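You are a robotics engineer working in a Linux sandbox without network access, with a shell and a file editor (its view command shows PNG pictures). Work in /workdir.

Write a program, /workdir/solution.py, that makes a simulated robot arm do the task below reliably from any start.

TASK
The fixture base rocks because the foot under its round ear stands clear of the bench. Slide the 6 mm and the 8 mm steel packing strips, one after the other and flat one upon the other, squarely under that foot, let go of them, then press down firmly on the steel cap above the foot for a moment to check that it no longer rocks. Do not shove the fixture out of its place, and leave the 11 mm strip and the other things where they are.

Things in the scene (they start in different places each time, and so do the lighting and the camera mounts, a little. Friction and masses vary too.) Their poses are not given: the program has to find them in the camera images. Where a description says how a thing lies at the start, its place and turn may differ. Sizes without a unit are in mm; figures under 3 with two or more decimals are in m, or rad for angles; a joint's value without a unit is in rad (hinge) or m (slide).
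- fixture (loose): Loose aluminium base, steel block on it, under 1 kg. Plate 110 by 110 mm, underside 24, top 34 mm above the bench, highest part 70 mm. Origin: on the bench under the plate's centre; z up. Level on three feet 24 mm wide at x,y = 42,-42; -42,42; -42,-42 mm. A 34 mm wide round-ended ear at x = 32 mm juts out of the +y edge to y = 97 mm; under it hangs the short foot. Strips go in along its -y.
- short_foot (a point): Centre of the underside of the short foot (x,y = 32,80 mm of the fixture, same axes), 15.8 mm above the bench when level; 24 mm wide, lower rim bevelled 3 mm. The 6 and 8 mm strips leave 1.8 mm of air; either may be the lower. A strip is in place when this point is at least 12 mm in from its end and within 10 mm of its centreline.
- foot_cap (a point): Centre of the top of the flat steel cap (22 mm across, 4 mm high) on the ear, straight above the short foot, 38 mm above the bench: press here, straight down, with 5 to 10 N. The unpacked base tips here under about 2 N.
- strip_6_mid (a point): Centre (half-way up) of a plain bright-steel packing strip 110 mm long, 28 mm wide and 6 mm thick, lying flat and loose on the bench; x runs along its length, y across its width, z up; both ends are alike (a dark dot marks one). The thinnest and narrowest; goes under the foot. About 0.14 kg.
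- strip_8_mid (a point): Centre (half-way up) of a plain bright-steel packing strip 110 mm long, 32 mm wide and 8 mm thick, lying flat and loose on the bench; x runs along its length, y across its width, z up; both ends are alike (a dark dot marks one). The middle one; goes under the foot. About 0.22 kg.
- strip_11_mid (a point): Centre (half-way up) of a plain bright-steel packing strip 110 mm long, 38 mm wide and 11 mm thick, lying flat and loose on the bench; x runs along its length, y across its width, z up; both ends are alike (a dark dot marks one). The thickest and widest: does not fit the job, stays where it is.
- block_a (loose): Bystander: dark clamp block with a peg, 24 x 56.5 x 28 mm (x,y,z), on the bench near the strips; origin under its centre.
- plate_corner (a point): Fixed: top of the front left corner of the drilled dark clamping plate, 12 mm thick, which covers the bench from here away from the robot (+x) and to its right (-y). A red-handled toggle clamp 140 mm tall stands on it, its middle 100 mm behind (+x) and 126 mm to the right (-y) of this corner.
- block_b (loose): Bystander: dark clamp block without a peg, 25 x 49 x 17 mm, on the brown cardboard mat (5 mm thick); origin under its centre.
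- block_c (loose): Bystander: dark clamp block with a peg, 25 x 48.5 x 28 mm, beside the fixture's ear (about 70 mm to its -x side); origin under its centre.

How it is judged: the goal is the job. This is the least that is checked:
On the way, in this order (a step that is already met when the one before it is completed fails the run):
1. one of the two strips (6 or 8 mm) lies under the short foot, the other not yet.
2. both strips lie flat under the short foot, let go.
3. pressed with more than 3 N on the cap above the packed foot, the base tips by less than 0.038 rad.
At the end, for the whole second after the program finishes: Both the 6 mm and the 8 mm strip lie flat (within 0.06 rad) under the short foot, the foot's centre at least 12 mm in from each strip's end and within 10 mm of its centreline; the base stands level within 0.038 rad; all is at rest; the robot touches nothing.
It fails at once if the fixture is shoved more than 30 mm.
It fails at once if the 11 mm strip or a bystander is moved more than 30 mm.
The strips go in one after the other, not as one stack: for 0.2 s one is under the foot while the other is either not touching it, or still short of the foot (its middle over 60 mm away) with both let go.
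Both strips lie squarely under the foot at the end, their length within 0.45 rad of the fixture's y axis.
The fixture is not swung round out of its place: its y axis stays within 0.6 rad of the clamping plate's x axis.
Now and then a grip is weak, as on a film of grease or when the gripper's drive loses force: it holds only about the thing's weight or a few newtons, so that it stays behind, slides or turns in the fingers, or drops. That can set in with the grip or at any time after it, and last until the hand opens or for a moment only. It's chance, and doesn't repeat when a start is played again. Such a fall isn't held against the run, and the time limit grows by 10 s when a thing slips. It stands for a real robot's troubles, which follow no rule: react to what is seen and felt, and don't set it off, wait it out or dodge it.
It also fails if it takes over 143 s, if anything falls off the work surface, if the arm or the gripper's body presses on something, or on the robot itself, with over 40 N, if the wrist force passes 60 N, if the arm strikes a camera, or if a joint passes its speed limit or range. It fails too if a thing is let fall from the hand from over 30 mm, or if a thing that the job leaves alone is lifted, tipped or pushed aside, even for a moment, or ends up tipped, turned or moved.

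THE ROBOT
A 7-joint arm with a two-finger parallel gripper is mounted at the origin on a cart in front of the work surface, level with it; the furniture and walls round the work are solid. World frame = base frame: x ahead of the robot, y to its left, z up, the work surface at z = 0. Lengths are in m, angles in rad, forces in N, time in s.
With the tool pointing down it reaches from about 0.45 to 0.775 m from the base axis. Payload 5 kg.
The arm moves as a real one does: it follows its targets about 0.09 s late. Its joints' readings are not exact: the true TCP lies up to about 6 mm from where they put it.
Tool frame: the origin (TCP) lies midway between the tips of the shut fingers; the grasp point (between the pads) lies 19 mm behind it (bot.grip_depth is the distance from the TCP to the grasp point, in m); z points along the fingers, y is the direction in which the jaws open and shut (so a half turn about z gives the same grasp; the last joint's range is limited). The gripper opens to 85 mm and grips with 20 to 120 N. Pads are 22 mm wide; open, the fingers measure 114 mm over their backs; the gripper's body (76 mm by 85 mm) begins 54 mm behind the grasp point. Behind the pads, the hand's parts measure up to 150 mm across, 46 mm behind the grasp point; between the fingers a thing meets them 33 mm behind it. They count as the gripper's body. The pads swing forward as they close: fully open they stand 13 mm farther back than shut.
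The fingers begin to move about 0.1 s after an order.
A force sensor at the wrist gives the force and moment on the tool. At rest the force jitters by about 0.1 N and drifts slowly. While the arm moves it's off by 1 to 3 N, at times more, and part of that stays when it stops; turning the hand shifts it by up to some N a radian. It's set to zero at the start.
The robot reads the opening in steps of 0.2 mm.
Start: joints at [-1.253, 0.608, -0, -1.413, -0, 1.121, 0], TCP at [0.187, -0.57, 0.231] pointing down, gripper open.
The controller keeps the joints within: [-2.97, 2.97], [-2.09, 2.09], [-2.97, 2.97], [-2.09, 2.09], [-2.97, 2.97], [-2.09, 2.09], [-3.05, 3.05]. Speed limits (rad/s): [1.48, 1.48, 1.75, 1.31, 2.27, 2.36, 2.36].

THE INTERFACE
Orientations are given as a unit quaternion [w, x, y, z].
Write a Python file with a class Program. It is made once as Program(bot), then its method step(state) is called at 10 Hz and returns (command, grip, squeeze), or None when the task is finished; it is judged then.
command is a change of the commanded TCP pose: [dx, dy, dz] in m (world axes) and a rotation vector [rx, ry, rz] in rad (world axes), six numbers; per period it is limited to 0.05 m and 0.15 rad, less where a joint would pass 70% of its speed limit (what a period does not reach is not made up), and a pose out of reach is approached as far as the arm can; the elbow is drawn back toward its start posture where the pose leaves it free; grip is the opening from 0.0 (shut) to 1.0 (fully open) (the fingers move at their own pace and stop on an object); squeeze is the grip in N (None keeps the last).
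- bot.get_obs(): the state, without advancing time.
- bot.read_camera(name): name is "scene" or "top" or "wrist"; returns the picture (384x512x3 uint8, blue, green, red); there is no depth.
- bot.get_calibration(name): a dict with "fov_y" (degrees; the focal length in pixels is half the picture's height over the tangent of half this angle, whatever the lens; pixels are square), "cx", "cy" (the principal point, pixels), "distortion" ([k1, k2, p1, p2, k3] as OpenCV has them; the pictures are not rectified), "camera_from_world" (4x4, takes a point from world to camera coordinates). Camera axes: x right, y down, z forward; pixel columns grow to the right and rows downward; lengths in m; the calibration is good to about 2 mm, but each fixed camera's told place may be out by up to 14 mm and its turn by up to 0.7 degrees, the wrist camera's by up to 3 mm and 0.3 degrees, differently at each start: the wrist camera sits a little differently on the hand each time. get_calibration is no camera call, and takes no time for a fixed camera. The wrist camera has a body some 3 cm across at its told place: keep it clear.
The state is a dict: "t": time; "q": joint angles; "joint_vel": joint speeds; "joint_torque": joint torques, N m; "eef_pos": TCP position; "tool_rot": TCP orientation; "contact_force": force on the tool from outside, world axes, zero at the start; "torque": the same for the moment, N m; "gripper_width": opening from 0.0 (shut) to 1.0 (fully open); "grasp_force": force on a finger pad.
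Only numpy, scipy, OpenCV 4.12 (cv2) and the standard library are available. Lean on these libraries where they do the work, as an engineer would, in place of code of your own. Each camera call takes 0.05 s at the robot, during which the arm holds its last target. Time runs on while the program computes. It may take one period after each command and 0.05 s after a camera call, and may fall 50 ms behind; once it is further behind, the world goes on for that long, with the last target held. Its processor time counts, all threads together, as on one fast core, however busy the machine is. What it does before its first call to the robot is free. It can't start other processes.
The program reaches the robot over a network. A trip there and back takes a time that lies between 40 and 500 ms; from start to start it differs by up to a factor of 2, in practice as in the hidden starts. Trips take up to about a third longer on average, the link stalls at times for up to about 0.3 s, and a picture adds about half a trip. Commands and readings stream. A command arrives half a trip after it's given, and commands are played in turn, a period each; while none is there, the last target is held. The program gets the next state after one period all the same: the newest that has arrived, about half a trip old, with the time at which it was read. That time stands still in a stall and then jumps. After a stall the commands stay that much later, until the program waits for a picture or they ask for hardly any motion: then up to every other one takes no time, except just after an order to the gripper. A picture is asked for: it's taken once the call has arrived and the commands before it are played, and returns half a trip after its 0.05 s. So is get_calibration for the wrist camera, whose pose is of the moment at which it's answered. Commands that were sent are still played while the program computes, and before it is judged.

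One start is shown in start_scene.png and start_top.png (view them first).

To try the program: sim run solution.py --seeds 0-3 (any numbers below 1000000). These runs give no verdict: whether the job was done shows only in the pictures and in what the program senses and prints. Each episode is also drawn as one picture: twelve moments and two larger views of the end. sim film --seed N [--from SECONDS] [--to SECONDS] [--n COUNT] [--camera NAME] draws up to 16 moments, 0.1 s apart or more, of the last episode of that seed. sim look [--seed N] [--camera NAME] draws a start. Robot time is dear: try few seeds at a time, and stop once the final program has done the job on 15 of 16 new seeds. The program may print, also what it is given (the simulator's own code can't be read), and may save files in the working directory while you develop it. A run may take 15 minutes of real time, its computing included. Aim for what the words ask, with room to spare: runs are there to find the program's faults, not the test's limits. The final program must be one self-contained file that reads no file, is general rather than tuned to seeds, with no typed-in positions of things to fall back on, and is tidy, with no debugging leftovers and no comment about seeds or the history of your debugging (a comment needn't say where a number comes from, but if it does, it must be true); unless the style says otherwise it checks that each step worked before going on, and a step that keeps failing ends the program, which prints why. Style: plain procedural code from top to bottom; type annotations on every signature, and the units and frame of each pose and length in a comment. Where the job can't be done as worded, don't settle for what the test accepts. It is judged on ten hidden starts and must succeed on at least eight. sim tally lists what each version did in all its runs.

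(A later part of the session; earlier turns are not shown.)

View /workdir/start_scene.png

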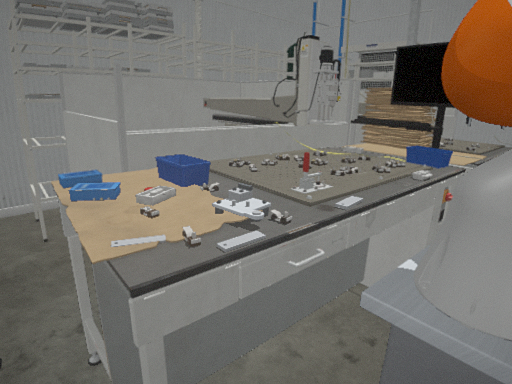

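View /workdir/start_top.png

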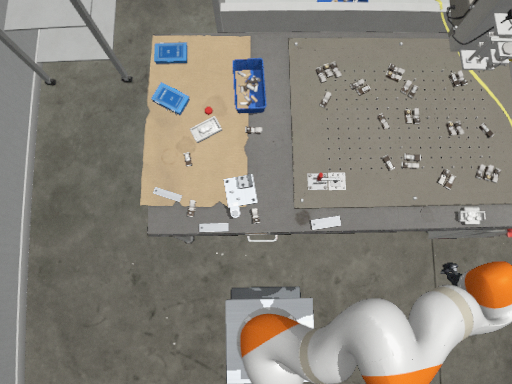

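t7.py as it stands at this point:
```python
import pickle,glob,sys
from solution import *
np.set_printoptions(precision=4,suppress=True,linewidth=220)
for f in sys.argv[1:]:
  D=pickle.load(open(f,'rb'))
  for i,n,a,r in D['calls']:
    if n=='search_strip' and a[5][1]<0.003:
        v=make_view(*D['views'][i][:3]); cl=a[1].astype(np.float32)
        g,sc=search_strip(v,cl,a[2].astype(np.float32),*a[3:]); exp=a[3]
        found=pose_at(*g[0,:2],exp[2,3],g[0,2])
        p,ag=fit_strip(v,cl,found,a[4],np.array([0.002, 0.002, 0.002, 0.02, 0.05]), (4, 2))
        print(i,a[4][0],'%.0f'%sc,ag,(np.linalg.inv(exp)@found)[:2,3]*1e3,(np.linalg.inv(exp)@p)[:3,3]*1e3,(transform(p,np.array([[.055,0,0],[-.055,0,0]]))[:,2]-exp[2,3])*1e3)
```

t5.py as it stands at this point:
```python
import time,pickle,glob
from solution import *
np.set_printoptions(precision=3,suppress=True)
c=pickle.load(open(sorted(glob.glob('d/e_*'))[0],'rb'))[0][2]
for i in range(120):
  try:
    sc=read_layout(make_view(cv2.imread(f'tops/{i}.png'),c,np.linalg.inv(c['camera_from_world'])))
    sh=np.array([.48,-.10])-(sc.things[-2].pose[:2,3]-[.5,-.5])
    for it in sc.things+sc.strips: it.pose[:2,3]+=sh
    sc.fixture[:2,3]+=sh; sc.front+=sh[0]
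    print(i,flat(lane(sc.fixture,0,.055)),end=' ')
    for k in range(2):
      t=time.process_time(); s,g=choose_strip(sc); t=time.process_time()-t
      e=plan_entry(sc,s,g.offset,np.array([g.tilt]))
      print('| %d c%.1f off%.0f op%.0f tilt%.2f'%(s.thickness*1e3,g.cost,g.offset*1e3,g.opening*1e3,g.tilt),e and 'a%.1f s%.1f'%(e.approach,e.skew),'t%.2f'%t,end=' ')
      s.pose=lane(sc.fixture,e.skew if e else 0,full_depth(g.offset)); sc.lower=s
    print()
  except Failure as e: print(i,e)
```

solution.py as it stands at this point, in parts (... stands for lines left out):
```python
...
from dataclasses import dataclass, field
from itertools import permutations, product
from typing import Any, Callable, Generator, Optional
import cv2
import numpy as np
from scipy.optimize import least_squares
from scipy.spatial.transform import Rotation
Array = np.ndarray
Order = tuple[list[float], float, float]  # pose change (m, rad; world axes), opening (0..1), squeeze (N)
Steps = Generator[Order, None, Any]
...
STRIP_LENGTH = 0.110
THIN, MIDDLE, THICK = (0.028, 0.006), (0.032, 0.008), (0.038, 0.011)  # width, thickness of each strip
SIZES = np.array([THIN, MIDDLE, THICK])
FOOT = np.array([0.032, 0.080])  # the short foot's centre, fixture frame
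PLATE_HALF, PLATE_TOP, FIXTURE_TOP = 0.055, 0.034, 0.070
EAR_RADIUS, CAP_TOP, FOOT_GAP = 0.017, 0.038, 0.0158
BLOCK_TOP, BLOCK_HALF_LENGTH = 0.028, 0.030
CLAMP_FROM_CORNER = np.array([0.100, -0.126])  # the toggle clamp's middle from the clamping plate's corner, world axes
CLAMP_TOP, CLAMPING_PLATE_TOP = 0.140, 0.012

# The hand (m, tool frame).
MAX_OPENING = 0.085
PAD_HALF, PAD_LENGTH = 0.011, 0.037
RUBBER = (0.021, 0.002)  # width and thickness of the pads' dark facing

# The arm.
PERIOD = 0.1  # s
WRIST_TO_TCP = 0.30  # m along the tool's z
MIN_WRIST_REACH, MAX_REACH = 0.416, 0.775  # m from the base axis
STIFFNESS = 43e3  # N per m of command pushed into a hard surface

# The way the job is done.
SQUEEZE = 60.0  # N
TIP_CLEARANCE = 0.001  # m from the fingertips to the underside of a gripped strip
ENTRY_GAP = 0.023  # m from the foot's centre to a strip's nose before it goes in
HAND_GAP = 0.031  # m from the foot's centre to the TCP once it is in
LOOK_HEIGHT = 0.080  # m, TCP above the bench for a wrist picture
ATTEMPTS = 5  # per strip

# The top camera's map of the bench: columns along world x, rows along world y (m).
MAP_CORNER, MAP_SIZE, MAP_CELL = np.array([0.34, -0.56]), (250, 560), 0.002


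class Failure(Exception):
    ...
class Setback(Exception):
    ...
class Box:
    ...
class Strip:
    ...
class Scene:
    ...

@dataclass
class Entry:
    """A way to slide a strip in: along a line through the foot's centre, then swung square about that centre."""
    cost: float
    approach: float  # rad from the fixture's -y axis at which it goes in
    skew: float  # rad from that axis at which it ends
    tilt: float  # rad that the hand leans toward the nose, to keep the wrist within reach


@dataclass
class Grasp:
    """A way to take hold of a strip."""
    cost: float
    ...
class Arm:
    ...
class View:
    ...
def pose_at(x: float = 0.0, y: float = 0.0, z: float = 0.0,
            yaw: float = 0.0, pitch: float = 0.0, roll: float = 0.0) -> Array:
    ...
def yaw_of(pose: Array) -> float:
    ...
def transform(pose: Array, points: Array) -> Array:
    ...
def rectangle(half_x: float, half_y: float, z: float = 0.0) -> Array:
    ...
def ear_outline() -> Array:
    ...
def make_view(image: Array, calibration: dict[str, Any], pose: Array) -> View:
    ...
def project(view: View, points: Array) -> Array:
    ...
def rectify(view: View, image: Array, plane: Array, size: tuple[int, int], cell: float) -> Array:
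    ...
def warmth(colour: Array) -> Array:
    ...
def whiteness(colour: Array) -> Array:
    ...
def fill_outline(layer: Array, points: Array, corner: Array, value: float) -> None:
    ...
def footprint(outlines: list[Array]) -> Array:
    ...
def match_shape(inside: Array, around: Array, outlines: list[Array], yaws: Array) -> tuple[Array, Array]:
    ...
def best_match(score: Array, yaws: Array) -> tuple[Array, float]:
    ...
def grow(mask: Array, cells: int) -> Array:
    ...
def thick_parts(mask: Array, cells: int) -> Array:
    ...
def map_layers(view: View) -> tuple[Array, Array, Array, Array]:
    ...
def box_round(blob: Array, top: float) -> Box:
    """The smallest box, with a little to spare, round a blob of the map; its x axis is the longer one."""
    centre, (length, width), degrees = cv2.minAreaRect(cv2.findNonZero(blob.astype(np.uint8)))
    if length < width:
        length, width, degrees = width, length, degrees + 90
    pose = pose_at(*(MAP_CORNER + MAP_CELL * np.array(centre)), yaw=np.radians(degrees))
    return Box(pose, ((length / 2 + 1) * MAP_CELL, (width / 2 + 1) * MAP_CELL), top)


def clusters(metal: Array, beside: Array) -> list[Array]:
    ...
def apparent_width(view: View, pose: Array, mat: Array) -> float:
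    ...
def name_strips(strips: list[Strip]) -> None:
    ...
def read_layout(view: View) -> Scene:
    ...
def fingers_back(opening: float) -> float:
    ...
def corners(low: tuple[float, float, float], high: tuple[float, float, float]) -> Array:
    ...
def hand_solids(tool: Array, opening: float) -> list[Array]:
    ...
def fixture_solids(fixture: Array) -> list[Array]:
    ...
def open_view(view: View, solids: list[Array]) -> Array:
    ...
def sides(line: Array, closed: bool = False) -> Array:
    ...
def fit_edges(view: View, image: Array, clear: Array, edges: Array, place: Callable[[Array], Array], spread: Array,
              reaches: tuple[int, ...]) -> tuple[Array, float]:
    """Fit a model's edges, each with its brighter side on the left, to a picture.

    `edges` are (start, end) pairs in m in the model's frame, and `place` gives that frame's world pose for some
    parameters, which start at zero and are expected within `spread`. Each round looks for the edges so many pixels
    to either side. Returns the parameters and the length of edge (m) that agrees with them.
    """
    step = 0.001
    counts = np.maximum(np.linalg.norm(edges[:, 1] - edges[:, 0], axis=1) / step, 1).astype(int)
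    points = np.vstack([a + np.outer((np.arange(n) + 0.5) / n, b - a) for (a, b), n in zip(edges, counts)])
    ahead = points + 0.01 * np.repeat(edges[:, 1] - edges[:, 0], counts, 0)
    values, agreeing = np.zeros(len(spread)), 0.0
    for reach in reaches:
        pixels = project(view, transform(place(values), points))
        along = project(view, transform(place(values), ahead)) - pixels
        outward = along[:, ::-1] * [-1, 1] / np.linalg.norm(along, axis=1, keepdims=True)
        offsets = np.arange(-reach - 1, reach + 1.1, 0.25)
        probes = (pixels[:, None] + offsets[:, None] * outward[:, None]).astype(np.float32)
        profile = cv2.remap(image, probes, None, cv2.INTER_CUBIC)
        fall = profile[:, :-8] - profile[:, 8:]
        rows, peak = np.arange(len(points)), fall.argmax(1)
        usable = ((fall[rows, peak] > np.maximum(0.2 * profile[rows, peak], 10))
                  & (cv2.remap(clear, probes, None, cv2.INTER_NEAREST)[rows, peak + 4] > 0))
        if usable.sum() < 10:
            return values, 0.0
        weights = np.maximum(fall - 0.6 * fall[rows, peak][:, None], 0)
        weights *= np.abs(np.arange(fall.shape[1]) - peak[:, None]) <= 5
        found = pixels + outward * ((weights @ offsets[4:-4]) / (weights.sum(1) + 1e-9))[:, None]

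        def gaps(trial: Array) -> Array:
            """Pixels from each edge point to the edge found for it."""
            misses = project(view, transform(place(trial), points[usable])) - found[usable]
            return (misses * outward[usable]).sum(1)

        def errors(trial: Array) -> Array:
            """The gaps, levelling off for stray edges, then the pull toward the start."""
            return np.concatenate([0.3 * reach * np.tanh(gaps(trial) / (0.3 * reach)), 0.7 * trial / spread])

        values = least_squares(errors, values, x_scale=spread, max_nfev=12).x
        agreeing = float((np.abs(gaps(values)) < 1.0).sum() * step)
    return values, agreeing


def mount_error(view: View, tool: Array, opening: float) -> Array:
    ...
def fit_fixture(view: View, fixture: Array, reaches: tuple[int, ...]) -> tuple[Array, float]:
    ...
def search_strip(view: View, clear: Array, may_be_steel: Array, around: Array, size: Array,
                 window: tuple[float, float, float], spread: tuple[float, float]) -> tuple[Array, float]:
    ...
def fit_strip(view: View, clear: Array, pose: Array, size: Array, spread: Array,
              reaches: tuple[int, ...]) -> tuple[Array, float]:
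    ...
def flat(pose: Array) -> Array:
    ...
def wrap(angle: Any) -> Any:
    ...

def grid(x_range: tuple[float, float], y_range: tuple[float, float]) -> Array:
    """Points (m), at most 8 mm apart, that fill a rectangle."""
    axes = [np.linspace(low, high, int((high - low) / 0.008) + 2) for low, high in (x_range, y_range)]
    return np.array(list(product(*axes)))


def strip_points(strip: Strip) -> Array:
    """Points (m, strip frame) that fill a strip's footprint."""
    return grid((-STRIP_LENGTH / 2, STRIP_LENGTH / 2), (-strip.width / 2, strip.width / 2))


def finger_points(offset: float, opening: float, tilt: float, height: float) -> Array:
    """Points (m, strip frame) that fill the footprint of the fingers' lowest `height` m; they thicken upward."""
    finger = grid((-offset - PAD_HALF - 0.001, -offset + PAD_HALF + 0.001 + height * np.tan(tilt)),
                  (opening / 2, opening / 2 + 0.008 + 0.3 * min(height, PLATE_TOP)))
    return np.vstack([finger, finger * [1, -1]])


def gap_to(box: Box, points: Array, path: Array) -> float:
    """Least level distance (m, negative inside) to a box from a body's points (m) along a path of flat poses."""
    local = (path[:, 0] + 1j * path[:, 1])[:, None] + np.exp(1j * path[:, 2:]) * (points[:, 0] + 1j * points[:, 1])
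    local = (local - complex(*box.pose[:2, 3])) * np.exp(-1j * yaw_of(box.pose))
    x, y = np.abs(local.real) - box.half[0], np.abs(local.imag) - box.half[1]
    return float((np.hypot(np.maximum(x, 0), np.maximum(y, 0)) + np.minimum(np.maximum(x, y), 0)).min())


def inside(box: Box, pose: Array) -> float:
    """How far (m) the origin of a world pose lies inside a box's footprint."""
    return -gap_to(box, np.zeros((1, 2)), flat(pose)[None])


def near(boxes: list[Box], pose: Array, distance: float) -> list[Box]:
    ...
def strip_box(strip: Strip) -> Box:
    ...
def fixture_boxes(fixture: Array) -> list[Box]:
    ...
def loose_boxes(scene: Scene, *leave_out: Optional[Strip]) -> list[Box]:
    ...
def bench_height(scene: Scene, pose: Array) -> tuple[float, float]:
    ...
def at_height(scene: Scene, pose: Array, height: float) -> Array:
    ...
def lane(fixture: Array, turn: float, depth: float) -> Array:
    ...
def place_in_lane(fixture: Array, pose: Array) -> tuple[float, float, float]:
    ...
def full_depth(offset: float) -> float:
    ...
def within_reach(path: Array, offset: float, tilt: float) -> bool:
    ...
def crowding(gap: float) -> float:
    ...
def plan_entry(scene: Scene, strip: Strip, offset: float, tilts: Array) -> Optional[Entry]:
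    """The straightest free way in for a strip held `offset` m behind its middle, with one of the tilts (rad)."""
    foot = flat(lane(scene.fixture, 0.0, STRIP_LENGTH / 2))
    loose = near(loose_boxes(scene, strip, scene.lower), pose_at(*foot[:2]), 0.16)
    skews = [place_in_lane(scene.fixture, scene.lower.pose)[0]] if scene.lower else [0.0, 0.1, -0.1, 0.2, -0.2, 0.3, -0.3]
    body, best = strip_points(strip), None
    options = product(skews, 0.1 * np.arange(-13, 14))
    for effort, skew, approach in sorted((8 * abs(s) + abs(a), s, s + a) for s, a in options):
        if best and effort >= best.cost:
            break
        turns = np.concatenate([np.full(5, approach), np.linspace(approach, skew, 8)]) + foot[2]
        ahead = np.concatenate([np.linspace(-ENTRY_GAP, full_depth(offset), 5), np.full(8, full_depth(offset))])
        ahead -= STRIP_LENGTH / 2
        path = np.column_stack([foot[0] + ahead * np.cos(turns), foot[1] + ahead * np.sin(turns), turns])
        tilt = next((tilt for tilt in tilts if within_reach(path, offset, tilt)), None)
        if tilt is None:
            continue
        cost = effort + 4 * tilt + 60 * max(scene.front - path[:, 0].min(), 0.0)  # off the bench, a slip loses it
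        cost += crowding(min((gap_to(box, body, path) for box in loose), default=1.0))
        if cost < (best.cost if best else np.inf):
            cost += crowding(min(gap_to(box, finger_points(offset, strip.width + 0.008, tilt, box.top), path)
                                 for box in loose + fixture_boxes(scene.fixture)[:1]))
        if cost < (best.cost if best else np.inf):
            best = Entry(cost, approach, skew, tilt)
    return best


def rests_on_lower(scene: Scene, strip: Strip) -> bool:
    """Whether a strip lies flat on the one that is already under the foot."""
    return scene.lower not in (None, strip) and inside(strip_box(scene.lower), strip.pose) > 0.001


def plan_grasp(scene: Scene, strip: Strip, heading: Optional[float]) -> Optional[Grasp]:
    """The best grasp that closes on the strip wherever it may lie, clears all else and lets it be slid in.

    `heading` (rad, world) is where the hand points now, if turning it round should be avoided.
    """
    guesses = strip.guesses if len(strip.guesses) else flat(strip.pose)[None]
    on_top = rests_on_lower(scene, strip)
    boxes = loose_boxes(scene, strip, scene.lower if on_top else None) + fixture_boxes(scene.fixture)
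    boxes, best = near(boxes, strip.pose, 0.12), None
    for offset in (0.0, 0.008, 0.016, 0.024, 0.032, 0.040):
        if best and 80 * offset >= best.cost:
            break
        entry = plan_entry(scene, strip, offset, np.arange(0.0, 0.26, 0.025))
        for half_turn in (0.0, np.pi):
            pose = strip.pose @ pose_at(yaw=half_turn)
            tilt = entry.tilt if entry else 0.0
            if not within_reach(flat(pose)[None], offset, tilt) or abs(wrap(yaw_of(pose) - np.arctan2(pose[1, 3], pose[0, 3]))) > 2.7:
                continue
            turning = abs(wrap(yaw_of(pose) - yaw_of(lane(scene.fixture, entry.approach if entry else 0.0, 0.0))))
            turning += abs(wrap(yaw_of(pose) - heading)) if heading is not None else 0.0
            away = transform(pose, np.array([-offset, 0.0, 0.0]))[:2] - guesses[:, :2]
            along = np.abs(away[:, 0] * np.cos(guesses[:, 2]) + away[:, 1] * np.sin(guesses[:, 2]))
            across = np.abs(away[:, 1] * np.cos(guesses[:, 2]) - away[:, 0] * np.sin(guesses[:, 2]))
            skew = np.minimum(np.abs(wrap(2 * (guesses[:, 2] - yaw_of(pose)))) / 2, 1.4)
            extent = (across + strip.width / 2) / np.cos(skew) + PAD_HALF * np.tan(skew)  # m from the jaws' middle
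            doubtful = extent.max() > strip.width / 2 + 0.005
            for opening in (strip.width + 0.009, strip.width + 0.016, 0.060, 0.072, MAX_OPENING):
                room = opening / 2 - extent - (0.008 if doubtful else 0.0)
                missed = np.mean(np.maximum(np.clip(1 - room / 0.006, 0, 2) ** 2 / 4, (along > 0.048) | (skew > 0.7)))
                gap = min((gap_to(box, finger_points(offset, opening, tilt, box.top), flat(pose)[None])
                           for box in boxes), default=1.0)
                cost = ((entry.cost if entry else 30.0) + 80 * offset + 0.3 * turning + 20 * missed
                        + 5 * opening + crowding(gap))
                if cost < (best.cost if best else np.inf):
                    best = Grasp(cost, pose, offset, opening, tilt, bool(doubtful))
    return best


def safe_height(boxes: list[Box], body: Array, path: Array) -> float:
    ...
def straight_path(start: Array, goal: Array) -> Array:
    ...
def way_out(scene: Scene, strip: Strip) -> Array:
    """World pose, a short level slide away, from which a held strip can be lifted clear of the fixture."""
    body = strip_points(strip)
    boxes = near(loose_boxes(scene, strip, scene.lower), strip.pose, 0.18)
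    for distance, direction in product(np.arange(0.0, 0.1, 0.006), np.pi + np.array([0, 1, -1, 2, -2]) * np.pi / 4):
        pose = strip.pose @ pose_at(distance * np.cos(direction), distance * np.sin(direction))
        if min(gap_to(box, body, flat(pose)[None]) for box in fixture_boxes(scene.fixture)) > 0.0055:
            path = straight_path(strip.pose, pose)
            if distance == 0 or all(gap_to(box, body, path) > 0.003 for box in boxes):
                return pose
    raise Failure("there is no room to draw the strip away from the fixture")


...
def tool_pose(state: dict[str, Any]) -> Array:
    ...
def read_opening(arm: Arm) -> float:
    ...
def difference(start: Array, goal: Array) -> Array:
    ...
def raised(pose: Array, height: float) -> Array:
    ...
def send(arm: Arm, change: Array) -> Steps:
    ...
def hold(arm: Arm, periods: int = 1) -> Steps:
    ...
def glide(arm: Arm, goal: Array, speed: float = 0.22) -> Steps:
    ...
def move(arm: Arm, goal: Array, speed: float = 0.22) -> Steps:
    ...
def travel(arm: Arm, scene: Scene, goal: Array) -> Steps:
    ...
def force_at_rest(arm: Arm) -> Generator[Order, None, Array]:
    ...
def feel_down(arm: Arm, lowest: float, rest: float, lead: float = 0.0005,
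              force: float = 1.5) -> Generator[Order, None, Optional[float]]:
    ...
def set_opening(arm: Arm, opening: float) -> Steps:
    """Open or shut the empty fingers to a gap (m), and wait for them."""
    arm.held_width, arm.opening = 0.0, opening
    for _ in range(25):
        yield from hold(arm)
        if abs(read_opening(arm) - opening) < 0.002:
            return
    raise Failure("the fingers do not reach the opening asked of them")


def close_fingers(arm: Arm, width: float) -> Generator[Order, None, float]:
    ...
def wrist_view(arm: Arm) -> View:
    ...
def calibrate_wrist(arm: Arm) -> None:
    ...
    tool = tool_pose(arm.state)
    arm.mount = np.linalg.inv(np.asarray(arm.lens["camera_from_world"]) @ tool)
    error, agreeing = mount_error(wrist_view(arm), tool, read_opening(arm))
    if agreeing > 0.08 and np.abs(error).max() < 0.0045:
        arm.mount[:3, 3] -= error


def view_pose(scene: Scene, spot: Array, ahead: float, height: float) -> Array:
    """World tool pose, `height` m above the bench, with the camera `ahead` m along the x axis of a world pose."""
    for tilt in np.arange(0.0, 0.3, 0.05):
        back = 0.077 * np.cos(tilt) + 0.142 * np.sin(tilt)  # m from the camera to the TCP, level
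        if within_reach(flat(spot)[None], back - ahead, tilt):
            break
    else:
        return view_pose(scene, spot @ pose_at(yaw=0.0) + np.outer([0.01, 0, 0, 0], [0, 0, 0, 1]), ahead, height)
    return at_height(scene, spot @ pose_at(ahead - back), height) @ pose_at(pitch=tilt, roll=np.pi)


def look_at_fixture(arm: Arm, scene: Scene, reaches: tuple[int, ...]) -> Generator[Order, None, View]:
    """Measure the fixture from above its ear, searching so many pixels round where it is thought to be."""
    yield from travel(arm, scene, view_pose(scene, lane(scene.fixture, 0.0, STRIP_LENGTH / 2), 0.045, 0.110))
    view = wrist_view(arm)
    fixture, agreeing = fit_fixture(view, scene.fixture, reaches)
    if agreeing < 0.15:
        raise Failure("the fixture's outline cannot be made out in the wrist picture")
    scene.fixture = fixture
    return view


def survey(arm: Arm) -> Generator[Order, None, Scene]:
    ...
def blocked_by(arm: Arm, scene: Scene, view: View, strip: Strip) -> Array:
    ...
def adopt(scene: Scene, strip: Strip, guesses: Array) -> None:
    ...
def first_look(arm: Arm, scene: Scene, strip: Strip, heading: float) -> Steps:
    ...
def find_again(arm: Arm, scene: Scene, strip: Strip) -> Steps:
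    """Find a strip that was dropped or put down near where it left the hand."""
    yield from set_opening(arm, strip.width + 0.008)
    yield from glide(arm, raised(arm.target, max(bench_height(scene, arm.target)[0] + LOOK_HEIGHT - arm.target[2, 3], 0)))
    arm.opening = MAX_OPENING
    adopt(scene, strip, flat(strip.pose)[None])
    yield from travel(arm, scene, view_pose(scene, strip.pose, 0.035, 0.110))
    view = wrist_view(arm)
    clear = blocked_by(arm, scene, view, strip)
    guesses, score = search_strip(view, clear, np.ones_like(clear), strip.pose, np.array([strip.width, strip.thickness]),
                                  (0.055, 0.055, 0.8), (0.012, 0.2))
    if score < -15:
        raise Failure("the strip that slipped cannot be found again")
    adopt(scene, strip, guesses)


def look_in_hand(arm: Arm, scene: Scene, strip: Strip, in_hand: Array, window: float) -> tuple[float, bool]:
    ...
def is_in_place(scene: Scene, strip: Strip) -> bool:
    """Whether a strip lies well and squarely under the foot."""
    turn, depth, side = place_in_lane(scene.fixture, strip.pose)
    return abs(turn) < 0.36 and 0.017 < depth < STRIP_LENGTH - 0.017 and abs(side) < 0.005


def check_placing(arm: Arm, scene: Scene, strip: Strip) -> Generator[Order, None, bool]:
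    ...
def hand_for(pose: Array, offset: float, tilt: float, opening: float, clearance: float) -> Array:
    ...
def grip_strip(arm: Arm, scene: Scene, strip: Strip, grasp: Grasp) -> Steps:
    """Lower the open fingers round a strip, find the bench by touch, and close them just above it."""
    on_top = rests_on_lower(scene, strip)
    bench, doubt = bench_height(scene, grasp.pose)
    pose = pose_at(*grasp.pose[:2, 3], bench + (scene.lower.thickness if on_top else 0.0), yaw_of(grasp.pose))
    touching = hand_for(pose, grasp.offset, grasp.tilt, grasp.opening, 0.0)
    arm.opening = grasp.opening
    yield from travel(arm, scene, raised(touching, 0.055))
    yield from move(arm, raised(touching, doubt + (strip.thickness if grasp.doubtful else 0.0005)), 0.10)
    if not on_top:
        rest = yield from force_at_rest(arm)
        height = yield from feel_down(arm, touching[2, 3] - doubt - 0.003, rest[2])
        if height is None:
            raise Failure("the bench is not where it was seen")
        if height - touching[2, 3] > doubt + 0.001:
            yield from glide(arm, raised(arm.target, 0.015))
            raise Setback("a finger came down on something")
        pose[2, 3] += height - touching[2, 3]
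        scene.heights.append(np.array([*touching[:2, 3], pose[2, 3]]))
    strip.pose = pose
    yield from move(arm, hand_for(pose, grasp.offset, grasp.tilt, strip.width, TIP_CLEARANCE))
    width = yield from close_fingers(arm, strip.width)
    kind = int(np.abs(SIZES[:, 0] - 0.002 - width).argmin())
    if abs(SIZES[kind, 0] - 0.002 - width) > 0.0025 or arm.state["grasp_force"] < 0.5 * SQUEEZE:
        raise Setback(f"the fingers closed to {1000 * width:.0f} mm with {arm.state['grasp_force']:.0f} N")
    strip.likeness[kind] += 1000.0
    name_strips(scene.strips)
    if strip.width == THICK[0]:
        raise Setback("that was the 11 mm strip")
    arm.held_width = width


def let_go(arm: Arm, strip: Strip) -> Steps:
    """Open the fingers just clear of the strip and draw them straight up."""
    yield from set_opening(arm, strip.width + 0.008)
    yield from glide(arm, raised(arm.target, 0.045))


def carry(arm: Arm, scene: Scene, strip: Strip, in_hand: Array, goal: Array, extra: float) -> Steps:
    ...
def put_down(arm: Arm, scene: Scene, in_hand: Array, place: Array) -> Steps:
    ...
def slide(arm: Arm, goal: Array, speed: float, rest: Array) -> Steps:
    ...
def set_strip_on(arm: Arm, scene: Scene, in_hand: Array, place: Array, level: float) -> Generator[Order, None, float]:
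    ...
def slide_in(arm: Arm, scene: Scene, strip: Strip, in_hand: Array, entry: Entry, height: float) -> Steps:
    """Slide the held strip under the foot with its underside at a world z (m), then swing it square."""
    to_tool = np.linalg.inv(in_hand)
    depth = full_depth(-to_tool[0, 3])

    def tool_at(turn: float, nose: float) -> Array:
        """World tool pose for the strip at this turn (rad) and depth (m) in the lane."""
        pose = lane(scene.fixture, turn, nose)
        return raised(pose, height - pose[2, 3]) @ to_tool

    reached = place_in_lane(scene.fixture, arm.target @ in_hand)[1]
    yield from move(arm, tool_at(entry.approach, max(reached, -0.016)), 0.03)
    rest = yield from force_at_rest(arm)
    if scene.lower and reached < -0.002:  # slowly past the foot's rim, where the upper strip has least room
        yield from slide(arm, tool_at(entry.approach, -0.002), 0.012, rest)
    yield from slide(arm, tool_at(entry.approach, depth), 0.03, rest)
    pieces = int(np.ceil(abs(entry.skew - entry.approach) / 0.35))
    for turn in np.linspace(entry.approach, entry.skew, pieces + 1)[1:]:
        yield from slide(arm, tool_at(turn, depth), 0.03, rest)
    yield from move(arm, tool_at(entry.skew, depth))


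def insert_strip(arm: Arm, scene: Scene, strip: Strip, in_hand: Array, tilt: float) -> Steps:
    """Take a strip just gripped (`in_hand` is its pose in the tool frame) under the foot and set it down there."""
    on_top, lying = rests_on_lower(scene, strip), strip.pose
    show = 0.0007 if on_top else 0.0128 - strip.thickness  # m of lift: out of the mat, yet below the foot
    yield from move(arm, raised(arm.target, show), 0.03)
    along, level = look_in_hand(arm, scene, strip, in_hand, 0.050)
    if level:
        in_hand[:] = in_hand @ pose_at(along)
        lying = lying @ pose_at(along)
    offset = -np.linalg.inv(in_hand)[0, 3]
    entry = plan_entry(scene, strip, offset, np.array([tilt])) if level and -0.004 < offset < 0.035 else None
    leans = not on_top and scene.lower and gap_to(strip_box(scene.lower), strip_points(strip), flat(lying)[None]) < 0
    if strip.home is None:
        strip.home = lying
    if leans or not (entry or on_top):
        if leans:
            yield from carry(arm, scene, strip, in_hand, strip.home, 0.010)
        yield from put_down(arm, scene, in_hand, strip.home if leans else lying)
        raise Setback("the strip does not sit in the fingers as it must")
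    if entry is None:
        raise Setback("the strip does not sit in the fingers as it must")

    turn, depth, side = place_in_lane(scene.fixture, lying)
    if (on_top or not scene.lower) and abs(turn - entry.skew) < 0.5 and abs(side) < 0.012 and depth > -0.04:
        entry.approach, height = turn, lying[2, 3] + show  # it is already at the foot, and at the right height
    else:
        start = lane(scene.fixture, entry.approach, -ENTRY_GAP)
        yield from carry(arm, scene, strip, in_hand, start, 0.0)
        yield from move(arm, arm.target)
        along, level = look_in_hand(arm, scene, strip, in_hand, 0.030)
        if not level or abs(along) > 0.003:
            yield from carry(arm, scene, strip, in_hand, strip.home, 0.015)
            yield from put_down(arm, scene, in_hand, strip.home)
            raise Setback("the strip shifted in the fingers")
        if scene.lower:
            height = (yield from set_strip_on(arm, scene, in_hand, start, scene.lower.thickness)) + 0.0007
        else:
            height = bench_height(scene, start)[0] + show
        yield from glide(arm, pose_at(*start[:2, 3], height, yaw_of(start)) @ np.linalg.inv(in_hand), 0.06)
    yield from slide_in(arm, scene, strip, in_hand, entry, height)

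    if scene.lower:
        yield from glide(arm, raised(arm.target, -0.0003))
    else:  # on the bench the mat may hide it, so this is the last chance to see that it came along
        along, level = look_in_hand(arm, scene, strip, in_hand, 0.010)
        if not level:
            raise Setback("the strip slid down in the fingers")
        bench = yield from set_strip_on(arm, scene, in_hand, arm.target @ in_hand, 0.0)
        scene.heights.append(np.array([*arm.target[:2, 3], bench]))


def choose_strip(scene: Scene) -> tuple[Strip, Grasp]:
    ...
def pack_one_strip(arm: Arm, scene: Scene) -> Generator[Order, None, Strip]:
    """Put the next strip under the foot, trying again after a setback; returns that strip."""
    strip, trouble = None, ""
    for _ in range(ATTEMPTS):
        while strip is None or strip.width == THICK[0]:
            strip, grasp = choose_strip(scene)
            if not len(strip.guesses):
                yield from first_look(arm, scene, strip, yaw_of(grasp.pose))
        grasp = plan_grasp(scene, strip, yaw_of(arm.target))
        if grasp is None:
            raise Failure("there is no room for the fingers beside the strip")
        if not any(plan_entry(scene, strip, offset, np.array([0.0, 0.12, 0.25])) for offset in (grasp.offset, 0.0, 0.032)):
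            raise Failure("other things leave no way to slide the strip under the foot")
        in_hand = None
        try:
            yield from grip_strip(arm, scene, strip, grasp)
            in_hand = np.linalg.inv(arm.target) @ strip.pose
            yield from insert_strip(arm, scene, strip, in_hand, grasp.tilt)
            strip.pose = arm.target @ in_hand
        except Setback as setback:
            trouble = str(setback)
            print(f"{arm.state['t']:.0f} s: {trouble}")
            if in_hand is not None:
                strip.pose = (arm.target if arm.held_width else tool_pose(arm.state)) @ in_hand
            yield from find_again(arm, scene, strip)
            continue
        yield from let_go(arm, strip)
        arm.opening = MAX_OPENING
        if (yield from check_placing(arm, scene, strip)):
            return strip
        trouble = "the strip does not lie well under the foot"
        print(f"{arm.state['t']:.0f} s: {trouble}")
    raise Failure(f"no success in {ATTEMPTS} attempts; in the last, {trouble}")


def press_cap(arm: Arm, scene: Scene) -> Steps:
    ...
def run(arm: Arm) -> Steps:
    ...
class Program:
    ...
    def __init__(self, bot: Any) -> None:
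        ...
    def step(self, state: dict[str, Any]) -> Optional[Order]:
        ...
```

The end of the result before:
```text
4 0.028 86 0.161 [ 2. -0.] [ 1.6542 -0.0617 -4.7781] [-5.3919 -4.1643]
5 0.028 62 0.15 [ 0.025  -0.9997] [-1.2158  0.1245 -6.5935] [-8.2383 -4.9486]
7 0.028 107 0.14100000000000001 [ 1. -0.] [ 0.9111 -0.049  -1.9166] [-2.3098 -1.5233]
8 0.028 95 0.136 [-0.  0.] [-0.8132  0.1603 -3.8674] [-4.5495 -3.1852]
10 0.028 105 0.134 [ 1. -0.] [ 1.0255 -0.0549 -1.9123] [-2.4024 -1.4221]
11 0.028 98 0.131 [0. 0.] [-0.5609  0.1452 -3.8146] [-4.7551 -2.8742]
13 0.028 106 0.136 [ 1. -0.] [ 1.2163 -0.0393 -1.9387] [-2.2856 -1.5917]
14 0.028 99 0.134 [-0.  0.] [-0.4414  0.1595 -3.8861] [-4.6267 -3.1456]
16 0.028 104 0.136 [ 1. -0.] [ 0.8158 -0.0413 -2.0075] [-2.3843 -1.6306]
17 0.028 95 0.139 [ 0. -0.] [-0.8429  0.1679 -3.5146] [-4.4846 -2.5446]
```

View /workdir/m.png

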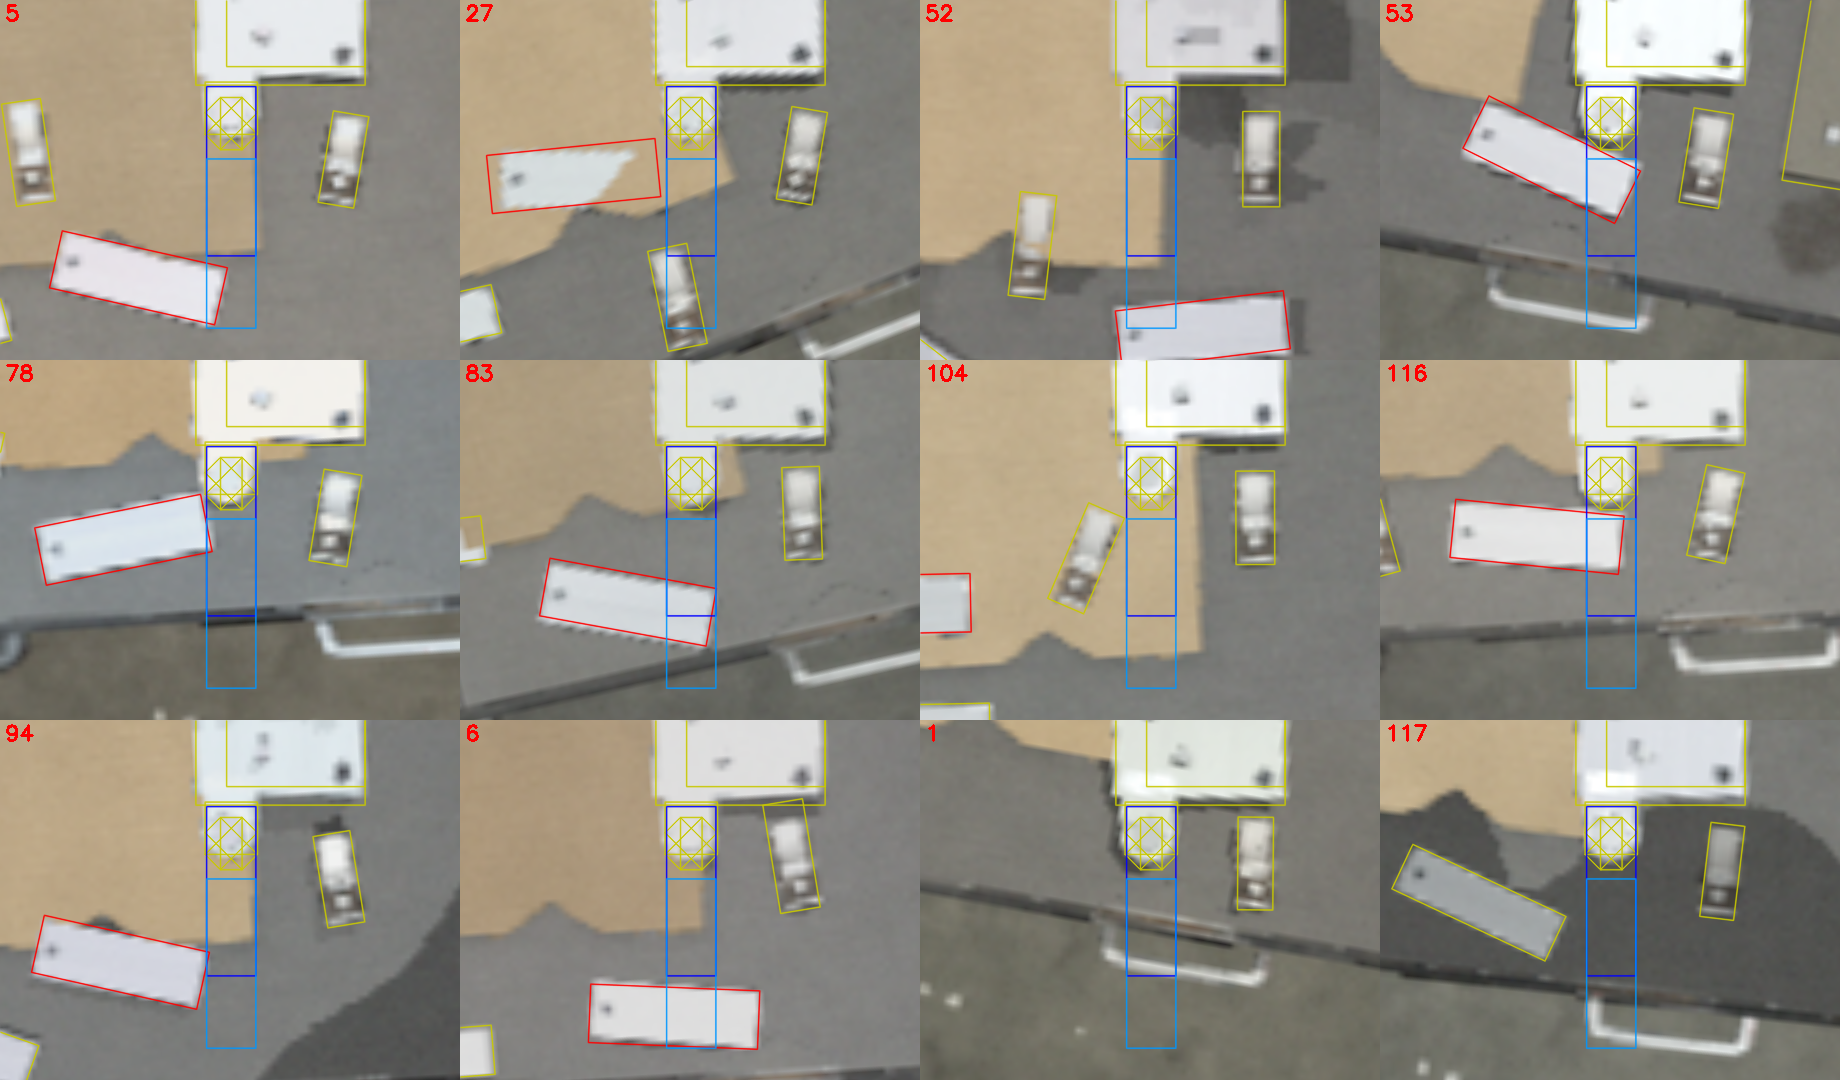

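```bash
cd /workdir; python3 - <<'E'
s=open('solution.py').read()
def rep(a,b,n=1):
    global s
    assert s.count(a)>=1,a
    s=s.replace(a,b)
def cut(a,b,new):
    global s
    i=s.index(a); j=s.index(b,i); s=s[:i]+new+s[j:]
cut("        weights = np.maximum(fall - 0.6","        weights *= np.abs",'''        colours = cv2.remap(view.colour, probes, None, cv2.INTER_CUBIC)  # plain colour locates an edge without bias
        change = colours[:, :-8] - colours[:, 8:]
        fall = np.einsum("pok,pk->po", change, change[rows, peak])
        weights = np.maximum(fall - 0.5 * fall[rows, peak][:, None], 0)
''')
rep("<= 5\n","<= 7\n")
rep("SQUEEZE = 60.0","SQUEEZE = 30.0")
rep("    tilt: float  # rad that the hand leans","    side: float  # m by which its centreline passes to the left of the foot's centre\n    depth: float  # m by which its nose ends past the foot's centre\n    tilt: float  # rad that the hand leans")
rep("LOOK_HEIGHT =","DEPTH = STRIP_LENGTH / 2 - HAND_GAP  # m from the foot's centre to the nose of a strip held at its middle\nRELEASE_GAP = 0.005  # m by which the fingers open beyond a strip's width to let it go\nLOOK_HEIGHT =")
rep("(opening / 2, opening / 2 + 0.008 + 0.3 * min(height, PLATE_TOP)))","(opening / 2, opening / 2 + 0.008 + 0.24 * min(height, PLATE_TOP)))")
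cut("def gap_to(","def inside(",'''def gaps_to(box: Box, points: Array, poses: Array) -> Array:
    """Level distance (m, negative inside) from a box to a body's points (m), for each of the body's flat poses."""
    world = poses[..., :1] + 1j * poses[..., 1:2] + np.exp(1j * poses[..., 2:]) * (points[:, 0] + 1j * points[:, 1])
    local = (world - complex(*box.pose[:2, 3])) * np.exp(-1j * yaw_of(box.pose))
    x, y = np.abs(local.real) - box.half[0], np.abs(local.imag) - box.half[1]
    return (np.hypot(np.maximum(x, 0), np.maximum(y, 0)) + np.minimum(np.maximum(x, y), 0)).min(-1)


def gap_to(box: Box, points: Array, poses: Array) -> float:
    """The least of `gaps_to` (m)."""
    return float(gaps_to(box, points, poses).min())


''')
cut("def lane(","def rests_on_lower",'''def lane(fixture: Array, turn: float, depth: float, side: float = 0.0) -> Array:
    """World pose of a strip turned `turn` rad from the fixture's -y axis.

    Its nose is `depth` m past the foot's centre and its centreline `side` m to the left of it.
    """
    return fixture @ pose_at(*FOOT, yaw=turn - np.pi / 2) @ pose_at(depth - STRIP_LENGTH / 2, side)


def foot_pose(fixture: Array) -> Array:
    """World pose on the bench under the foot's centre, its x axis along the fixture's -y."""
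    return lane(fixture, 0.0, STRIP_LENGTH / 2)


def place_in_lane(fixture: Array, pose: Array) -> tuple[float, float, float]:
    """The turn (rad), depth (m) and side (m) that `lane` needs to give a strip's world pose."""
    foot = (np.linalg.inv(pose) @ foot_pose(fixture))[:2, 3]
    return wrap(yaw_of(pose) - yaw_of(foot_pose(fixture))), STRIP_LENGTH / 2 - foot[0], -foot[1]


def within_reach(poses: Array, offset: float, tilt: float) -> Array:
    """For each flat pose of a strip held `offset` m behind its middle, whether the wrist is far enough out."""
    ahead = WRIST_TO_TCP * np.sin(tilt) - offset
    x, y, yaw = np.moveaxis(poses, -1, 0)
    return np.hypot(x + ahead * np.cos(yaw), y + ahead * np.sin(yaw)) > MIN_WRIST_REACH


def crowding(gap: Any) -> Array:
    """Cost of passing something at this distance, or these distances (m)."""
    return np.where(gap < 0.001, np.inf, (np.maximum(0.010 - gap, 0.0) / 0.004) ** 2)


def plan_entry(scene: Scene, strip: Strip, offset: float, tilts: Array) -> Optional[Entry]:
    """The straightest free way in for a strip held `offset` m behind its middle, with one of the tilts (rad)."""
    foot = foot_pose(scene.fixture)
    loose = near(loose_boxes(scene, strip, scene.lower), foot, 0.15)
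    width = strip.width if scene.lower else MIDDLE[0]  # the first strip's place must suit the second too
    turns, shifts = 0.05 * np.arange(-27, 28), (0.0, 0.004, -0.004)
    ends = np.flatnonzero(np.abs(turns) < 0.31)
    if scene.lower:
        skew, _, side = place_in_lane(scene.fixture, scene.lower.pose)
        ends, shifts = [np.abs(turns - np.clip(skew, -0.3, 0.3)).argmin()], (np.clip(side, -0.004, 0.004),)
    best = Entry(np.inf, 0.0, 0.0, 0.0, 0.0, 0.0)
    for tilt, side, shallow in product(tilts, shifts, (False, True)):
        deepest = DEPTH + offset - PLATE_TOP * tilt  # a leaning finger comes nearer to the ear
        depth, base = DEPTH if shallow else deepest, 4 * tilt + 400 * abs(side) + 0.1 * shallow
        if base >= best.cost or deepest < DEPTH + (0.004 if shallow else -0.004):
            continue
        heading = np.exp(1j * (yaw_of(foot) + turns))[:, None]
        spots = complex(*foot[:2, 3]) + heading * (np.linspace(-ENTRY_GAP, depth, 5) - STRIP_LENGTH / 2 + 1j * side)
        poses = np.stack(np.broadcast_arrays(spots.real, spots.imag, np.angle(heading)), -1)  # by turn and by depth
        gaps = np.where(within_reach(poses, offset, tilt), 1.0, 0.0)
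        for box in loose:
            gaps = np.minimum(gaps, gaps_to(box, strip_points(width), poses))
        for box in loose + fixture_boxes(scene.fixture)[:1]:
            gaps = np.minimum(gaps, gaps_to(box, finger_points(offset, width + RELEASE_GAP, tilt, box.top), poses))
        overhang = np.maximum(scene.front - spots.real.min(1), 0.0)  # a strip that slips there is lost
        for end in ends:
            swing = np.concatenate([np.minimum.accumulate(gaps[end::-1, -1])[:0:-1], np.minimum.accumulate(gaps[end:, -1])])
            costs = (base + 8 * abs(turns[end]) + np.abs(turns - turns[end]) + 60 * overhang
                     + crowding(np.minimum(gaps.min(1), swing)))
            if costs.min() < best.cost:
                best = Entry(costs.min(), turns[costs.argmin()], turns[end], side, depth, tilt)
    return best if best.cost < np.inf else None


''')
cut("def strip_points(","def finger_points",'''def strip_points(width: float) -> Array:
    """Points (m, strip frame) that fill the footprint of a strip so many m wide."""
    return grid((-STRIP_LENGTH / 2, STRIP_LENGTH / 2), (-width / 2, width / 2))


''')
rep("strip_points(strip)","strip_points(strip.width)")
rep("np.arange(0.0, 0.26, 0.025))","TILTS)")
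rep("np.array([0.0, 0.12, 0.25])","TILTS")
rep("ATTEMPTS = 5","TILTS = np.array([0.0, 0.04, 0.08, 0.12, 0.18, 0.24])  # rad\nATTEMPTS = 5")
rep("within_reach(flat(pose)[None], offset, tilt)","within_reach(flat(pose), offset, tilt)")
rep("lane(scene.fixture, 0.0, STRIP_LENGTH / 2)","foot_pose(scene.fixture)")
rep("((length / 2 + 1) * MAP_CELL, (width / 2 + 1) * MAP_CELL)","((length / 2 + 1) * MAP_CELL, (width / 2 + 0.5) * MAP_CELL)")
cut("def view_pose(","def look_at_fixture",'''def view_pose(scene: Scene, spot: Array, ahead: float, height: float) -> Array:
    """World tool pose, `height` m above the bench, with the camera about `ahead` m along a world pose's x axis."""
    pose = at_height(scene, spot @ pose_at(ahead - CAMERA_AHEAD), height) @ pose_at(roll=np.pi)
    pose[:2, 3] *= max(1.0, MIN_WRIST_REACH / np.hypot(*pose[:2, 3]))
    return pose


''')
rep("PAD_HALF, PAD_LENGTH = 0.011, 0.037\n","PAD_HALF, PAD_LENGTH = 0.011, 0.037\nCAMERA_AHEAD = 0.077  # the wrist camera's x\n")
rep("strip.width + 0.008)\n    yield from glide(arm, raised(arm.target, 0.045))","strip.width + RELEASE_GAP)\n    yield from glide(arm, raised(arm.target, 0.045))")
rep("set_opening(arm, strip.width + 0.008)","set_opening(arm, strip.width + RELEASE_GAP)")
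rep("abs(read_opening(arm) - opening) < 0.002","abs(read_opening(arm) - opening) < 0.001")
rep("SIZES[:, 0] - 0.002 - width","SIZES[:, 0] - 0.0013 - width"); rep("SIZES[kind, 0] - 0.002 - width","SIZES[kind, 0] - 0.0013 - width")
rep("abs(side) < 0.005","abs(side) < 0.0065")
rep("    depth = full_depth(-to_tool[0, 3])\n","    depth = entry.depth\n")
rep("pose = lane(scene.fixture, turn, nose)","pose = lane(scene.fixture, turn, nose, entry.side)")
rep("lane(scene.fixture, entry.approach, -ENTRY_GAP)","lane(scene.fixture, entry.approach, -ENTRY_GAP, entry.side)")
open('solution.py','w').write(s)
E
python3 t7.py $(ls -t d/r_* | head -1); sed -i "s/e and 'a%.1f s%.1f'%(e.approach,e.skew)/e and 'a%.2f s%.2f sd%.0f d%.0f'%(e.approach,e.skew,e.side*1e3,e.depth*1e3)/; s/s.pose=lane(sc.fixture,e.skew if e else 0,full_depth(g.offset))/s.pose=lane(sc.fixture,e.skew,e.depth,e.side) if e else lane(sc.fixture,0,.024)/" t5.py; python3 t5.py | grep -v 'c[01]\..*c[01]\.'
```

```text
4 0.028 86 0.161 [ 2. -0.] [ 1.6268 -0.0557 -4.849 ] [-5.4987 -4.1992]
5 0.028 62 0.151 [ 0.025  -0.9997] [-0.8904  0.1067 -6.1048] [-7.2342 -4.9755]
7 0.028 107 0.14100000000000001 [ 1. -0.] [ 0.8886 -0.0402 -2.0117] [-2.4022 -1.621 ]
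8 0.028 95 0.137 [-0.  0.] [-0.5317 -0.0027 -2.6058] [-3.272  -1.9395]
10 0.028 105 0.135 [ 1. -0.] [ 1.0049 -0.0314 -2.0837] [-2.505  -1.6622]
11 0.028 98 0.131 [0. 0.] [-0.1597 -0.0583 -2.34  ] [-3.3311 -1.3489]
13 0.028 106 0.136 [ 1. -0.] [ 1.1938 -0.0281 -2.0565] [-2.4126 -1.7002]
14 0.028 99 0.139 [-0.  0.] [-0.0482  0.0384 -2.9396] [-3.08   -2.7993]
16 0.028 104 0.136 [ 1. -0.] [ 0.8039 -0.0302 -2.1046] [-2.47   -1.7391]
17 0.028 95 0.138 [ 0. -0.] [-0.5132 -0.031  -2.1109] [-3.0266 -1.1952]
1 [0.44  0.054 0.16 ] | 6 c1.8 off0 op44 tilt0.08 a-1.05 s0.00 sd0 d21 t0.32 | 8 c4.8 off32 op48 tilt0.12 a-1.20 s0.00 sd0 d24 t0.08 
4 [0.474 0.094 0.08 ] | 6 c2.6 off16 op44 tilt0.12 a0.00 s0.00 sd0 d36 t0.07 | 8 c0.8 off0 op48 tilt0.04 a0.00 s0.00 sd-0 d23 t0.01 
5 [ 0.577  0.084 -0.08 ] | 6 c3.7 off0 op44 tilt0.00 a0.35 s0.00 sd0 d24 t0.93 | 8 c3.6 off0 op48 tilt0.00 a0.35 s0.00 sd-0 d24 t0.15 
6 [ 0.56   0.081 -0.08 ] | 6 c2.0 off8 op44 tilt0.00 a-0.95 s0.00 sd0 d32 t0.18 | 8 c2.0 off8 op48 tilt0.00 a-0.95 s0.00 sd-0 d32 t0.07 
9 [ 0.604  0.038 -0.   ] | 6 c2.1 off16 op44 tilt0.00 a0.00 s0.00 sd0 d40 t0.02 | 8 c0.7 off0 op48 tilt0.00 a0.00 s0.00 sd-0 d24 t0.01 
25 [ 0.521  0.106 -0.   ] | 6 c2.6 off24 op44 tilt0.00 a0.00 s0.00 sd0 d48 t0.37 | 8 c2.5 off16 op41 tilt0.00 a0.00 s0.00 sd-0 d40 t0.01 
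27 [ 0.549  0.085 -0.4  ] | 6 c11.5 off24 op44 tilt0.00 a0.45 s0.25 sd4 d24 t0.95 | 8 c11.5 off24 op48 tilt0.00 a0.45 s0.25 sd4 d24 t0.21 
35 [0.471 0.096 0.24 ] | 6 c1.0 off0 op44 tilt0.04 a0.20 s0.00 sd0 d23 t0.11 | 8 c2.8 off16 op85 tilt0.12 a0.15 s0.00 sd0 d36 t0.05 
41 fewer than three strips show in the top picture
52 [ 0.588  0.079 -0.   ] | 6 c3.7 off0 op44 tilt0.00 a-0.35 s0.00 sd0 d24 t0.87 | 8 c3.7 off0 op48 tilt0.00 a-0.35 s0.00 sd-0 d24 t0.15 
53 [0.499 0.015 0.16 ] | 6 c30.6 off0 op44 tilt0.00 None t0.90 | 8 c30.6 off0 op48 tilt0.00 None t0.14 
55 [0.448 0.097 0.48 ] | 6 c3.5 off8 op44 tilt0.18 a0.15 s0.00 sd0 d26 t0.70 | 8 c3.2 off8 op48 tilt0.00 a-1.35 s0.00 sd0 d24 t0.12 
58 [ 0.566  0.06  -0.16 ] | 6 c0.6 off0 op44 tilt0.00 a0.00 s0.00 sd0 d24 t0.02 | 8 c2.6 off24 op48 tilt0.00 a0.00 s0.00 sd-0 d48 t0.02 
63 [ 0.555  0.033 -0.24 ] | 6 c2.0 off16 op44 tilt0.00 a0.00 s0.00 sd0 d40 t0.47 | 8 c0.7 off0 op48 tilt0.00 a0.00 s0.00 sd0 d24 t0.01 
78 [ 0.486  0.128 -0.08 ] | 6 c6.7 off32 op44 tilt0.08 a0.20 s0.20 sd0 d24 t0.72 | 8 c6.9 off32 op48 tilt0.08 a0.20 s0.20 sd-0 d24 t0.11 
81 fewer than three strips show in the top picture
82 [ 0.527  0.021 -0.08 ] | 6 c3.3 off8 op44 tilt0.00 a0.30 s0.00 sd0 d32 t0.30 | 8 c0.6 off0 op48 tilt0.00 a0.00 s0.00 sd-0 d24 t0.01 
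83 [ 0.51   0.113 -0.24 ] | 6 c9.2 off32 op44 tilt0.00 a-1.35 s0.00 sd4 d56 t1.44 | 8 c9.2 off32 op48 tilt0.00 a-1.35 s0.00 sd4 d56 t0.20 
94 [ 0.565  0.086 -0.08 ] | 6 c2.2 off0 op44 tilt0.00 a0.35 s0.15 sd0 d24 t0.16 | 8 c2.1 off0 op48 tilt0.00 a0.35 s0.15 sd-0 d24 t0.07 
98 [ 0.544  0.113 -0.24 ] | 6 c2.1 off8 op37 tilt0.00 a0.00 s0.00 sd0 d32 t0.51 | 8 c0.6 off0 op48 tilt0.00 a0.00 s0.00 sd-0 d24 t0.00 
104 [ 0.605  0.104 -0.08 ] | 6 c5.1 off24 op44 tilt0.00 a0.25 s0.25 sd0 d24 t1.22 | 8 c5.1 off24 op48 tilt0.00 a0.25 s0.25 sd-0 d24 t0.25 
113 [ 0.585  0.04  -0.24 ] | 6 c1.2 off0 op44 tilt0.00 a-0.70 s0.00 sd0 d24 t0.04 | 8 c2.6 off24 op48 tilt0.00 a0.00 s0.00 sd-0 d48 t0.03 
115 [ 0.518  0.084 -0.   ] | 6 c0.7 off0 op44 tilt0.00 a0.00 s0.00 sd0 d24 t0.03 | 8 c2.3 off16 op48 tilt0.00 a0.00 s0.00 sd-0 d40 t0.02 
116 [ 0.501  0.114 -0.08 ] | 6 c30.7 off0 op44 tilt0.00 None t1.00 | 8 c30.7 off0 op48 tilt0.00 None t0.16 
117 [0.502 0.071 0.08 ] | 6 c2.1 off0 op44 tilt0.00 a0.15 s0.15 sd0 d24 t0.10 | 8 c1.7 off0 op48 tilt0.00 a0.15 s0.15 sd-0 d24 t0.04
```

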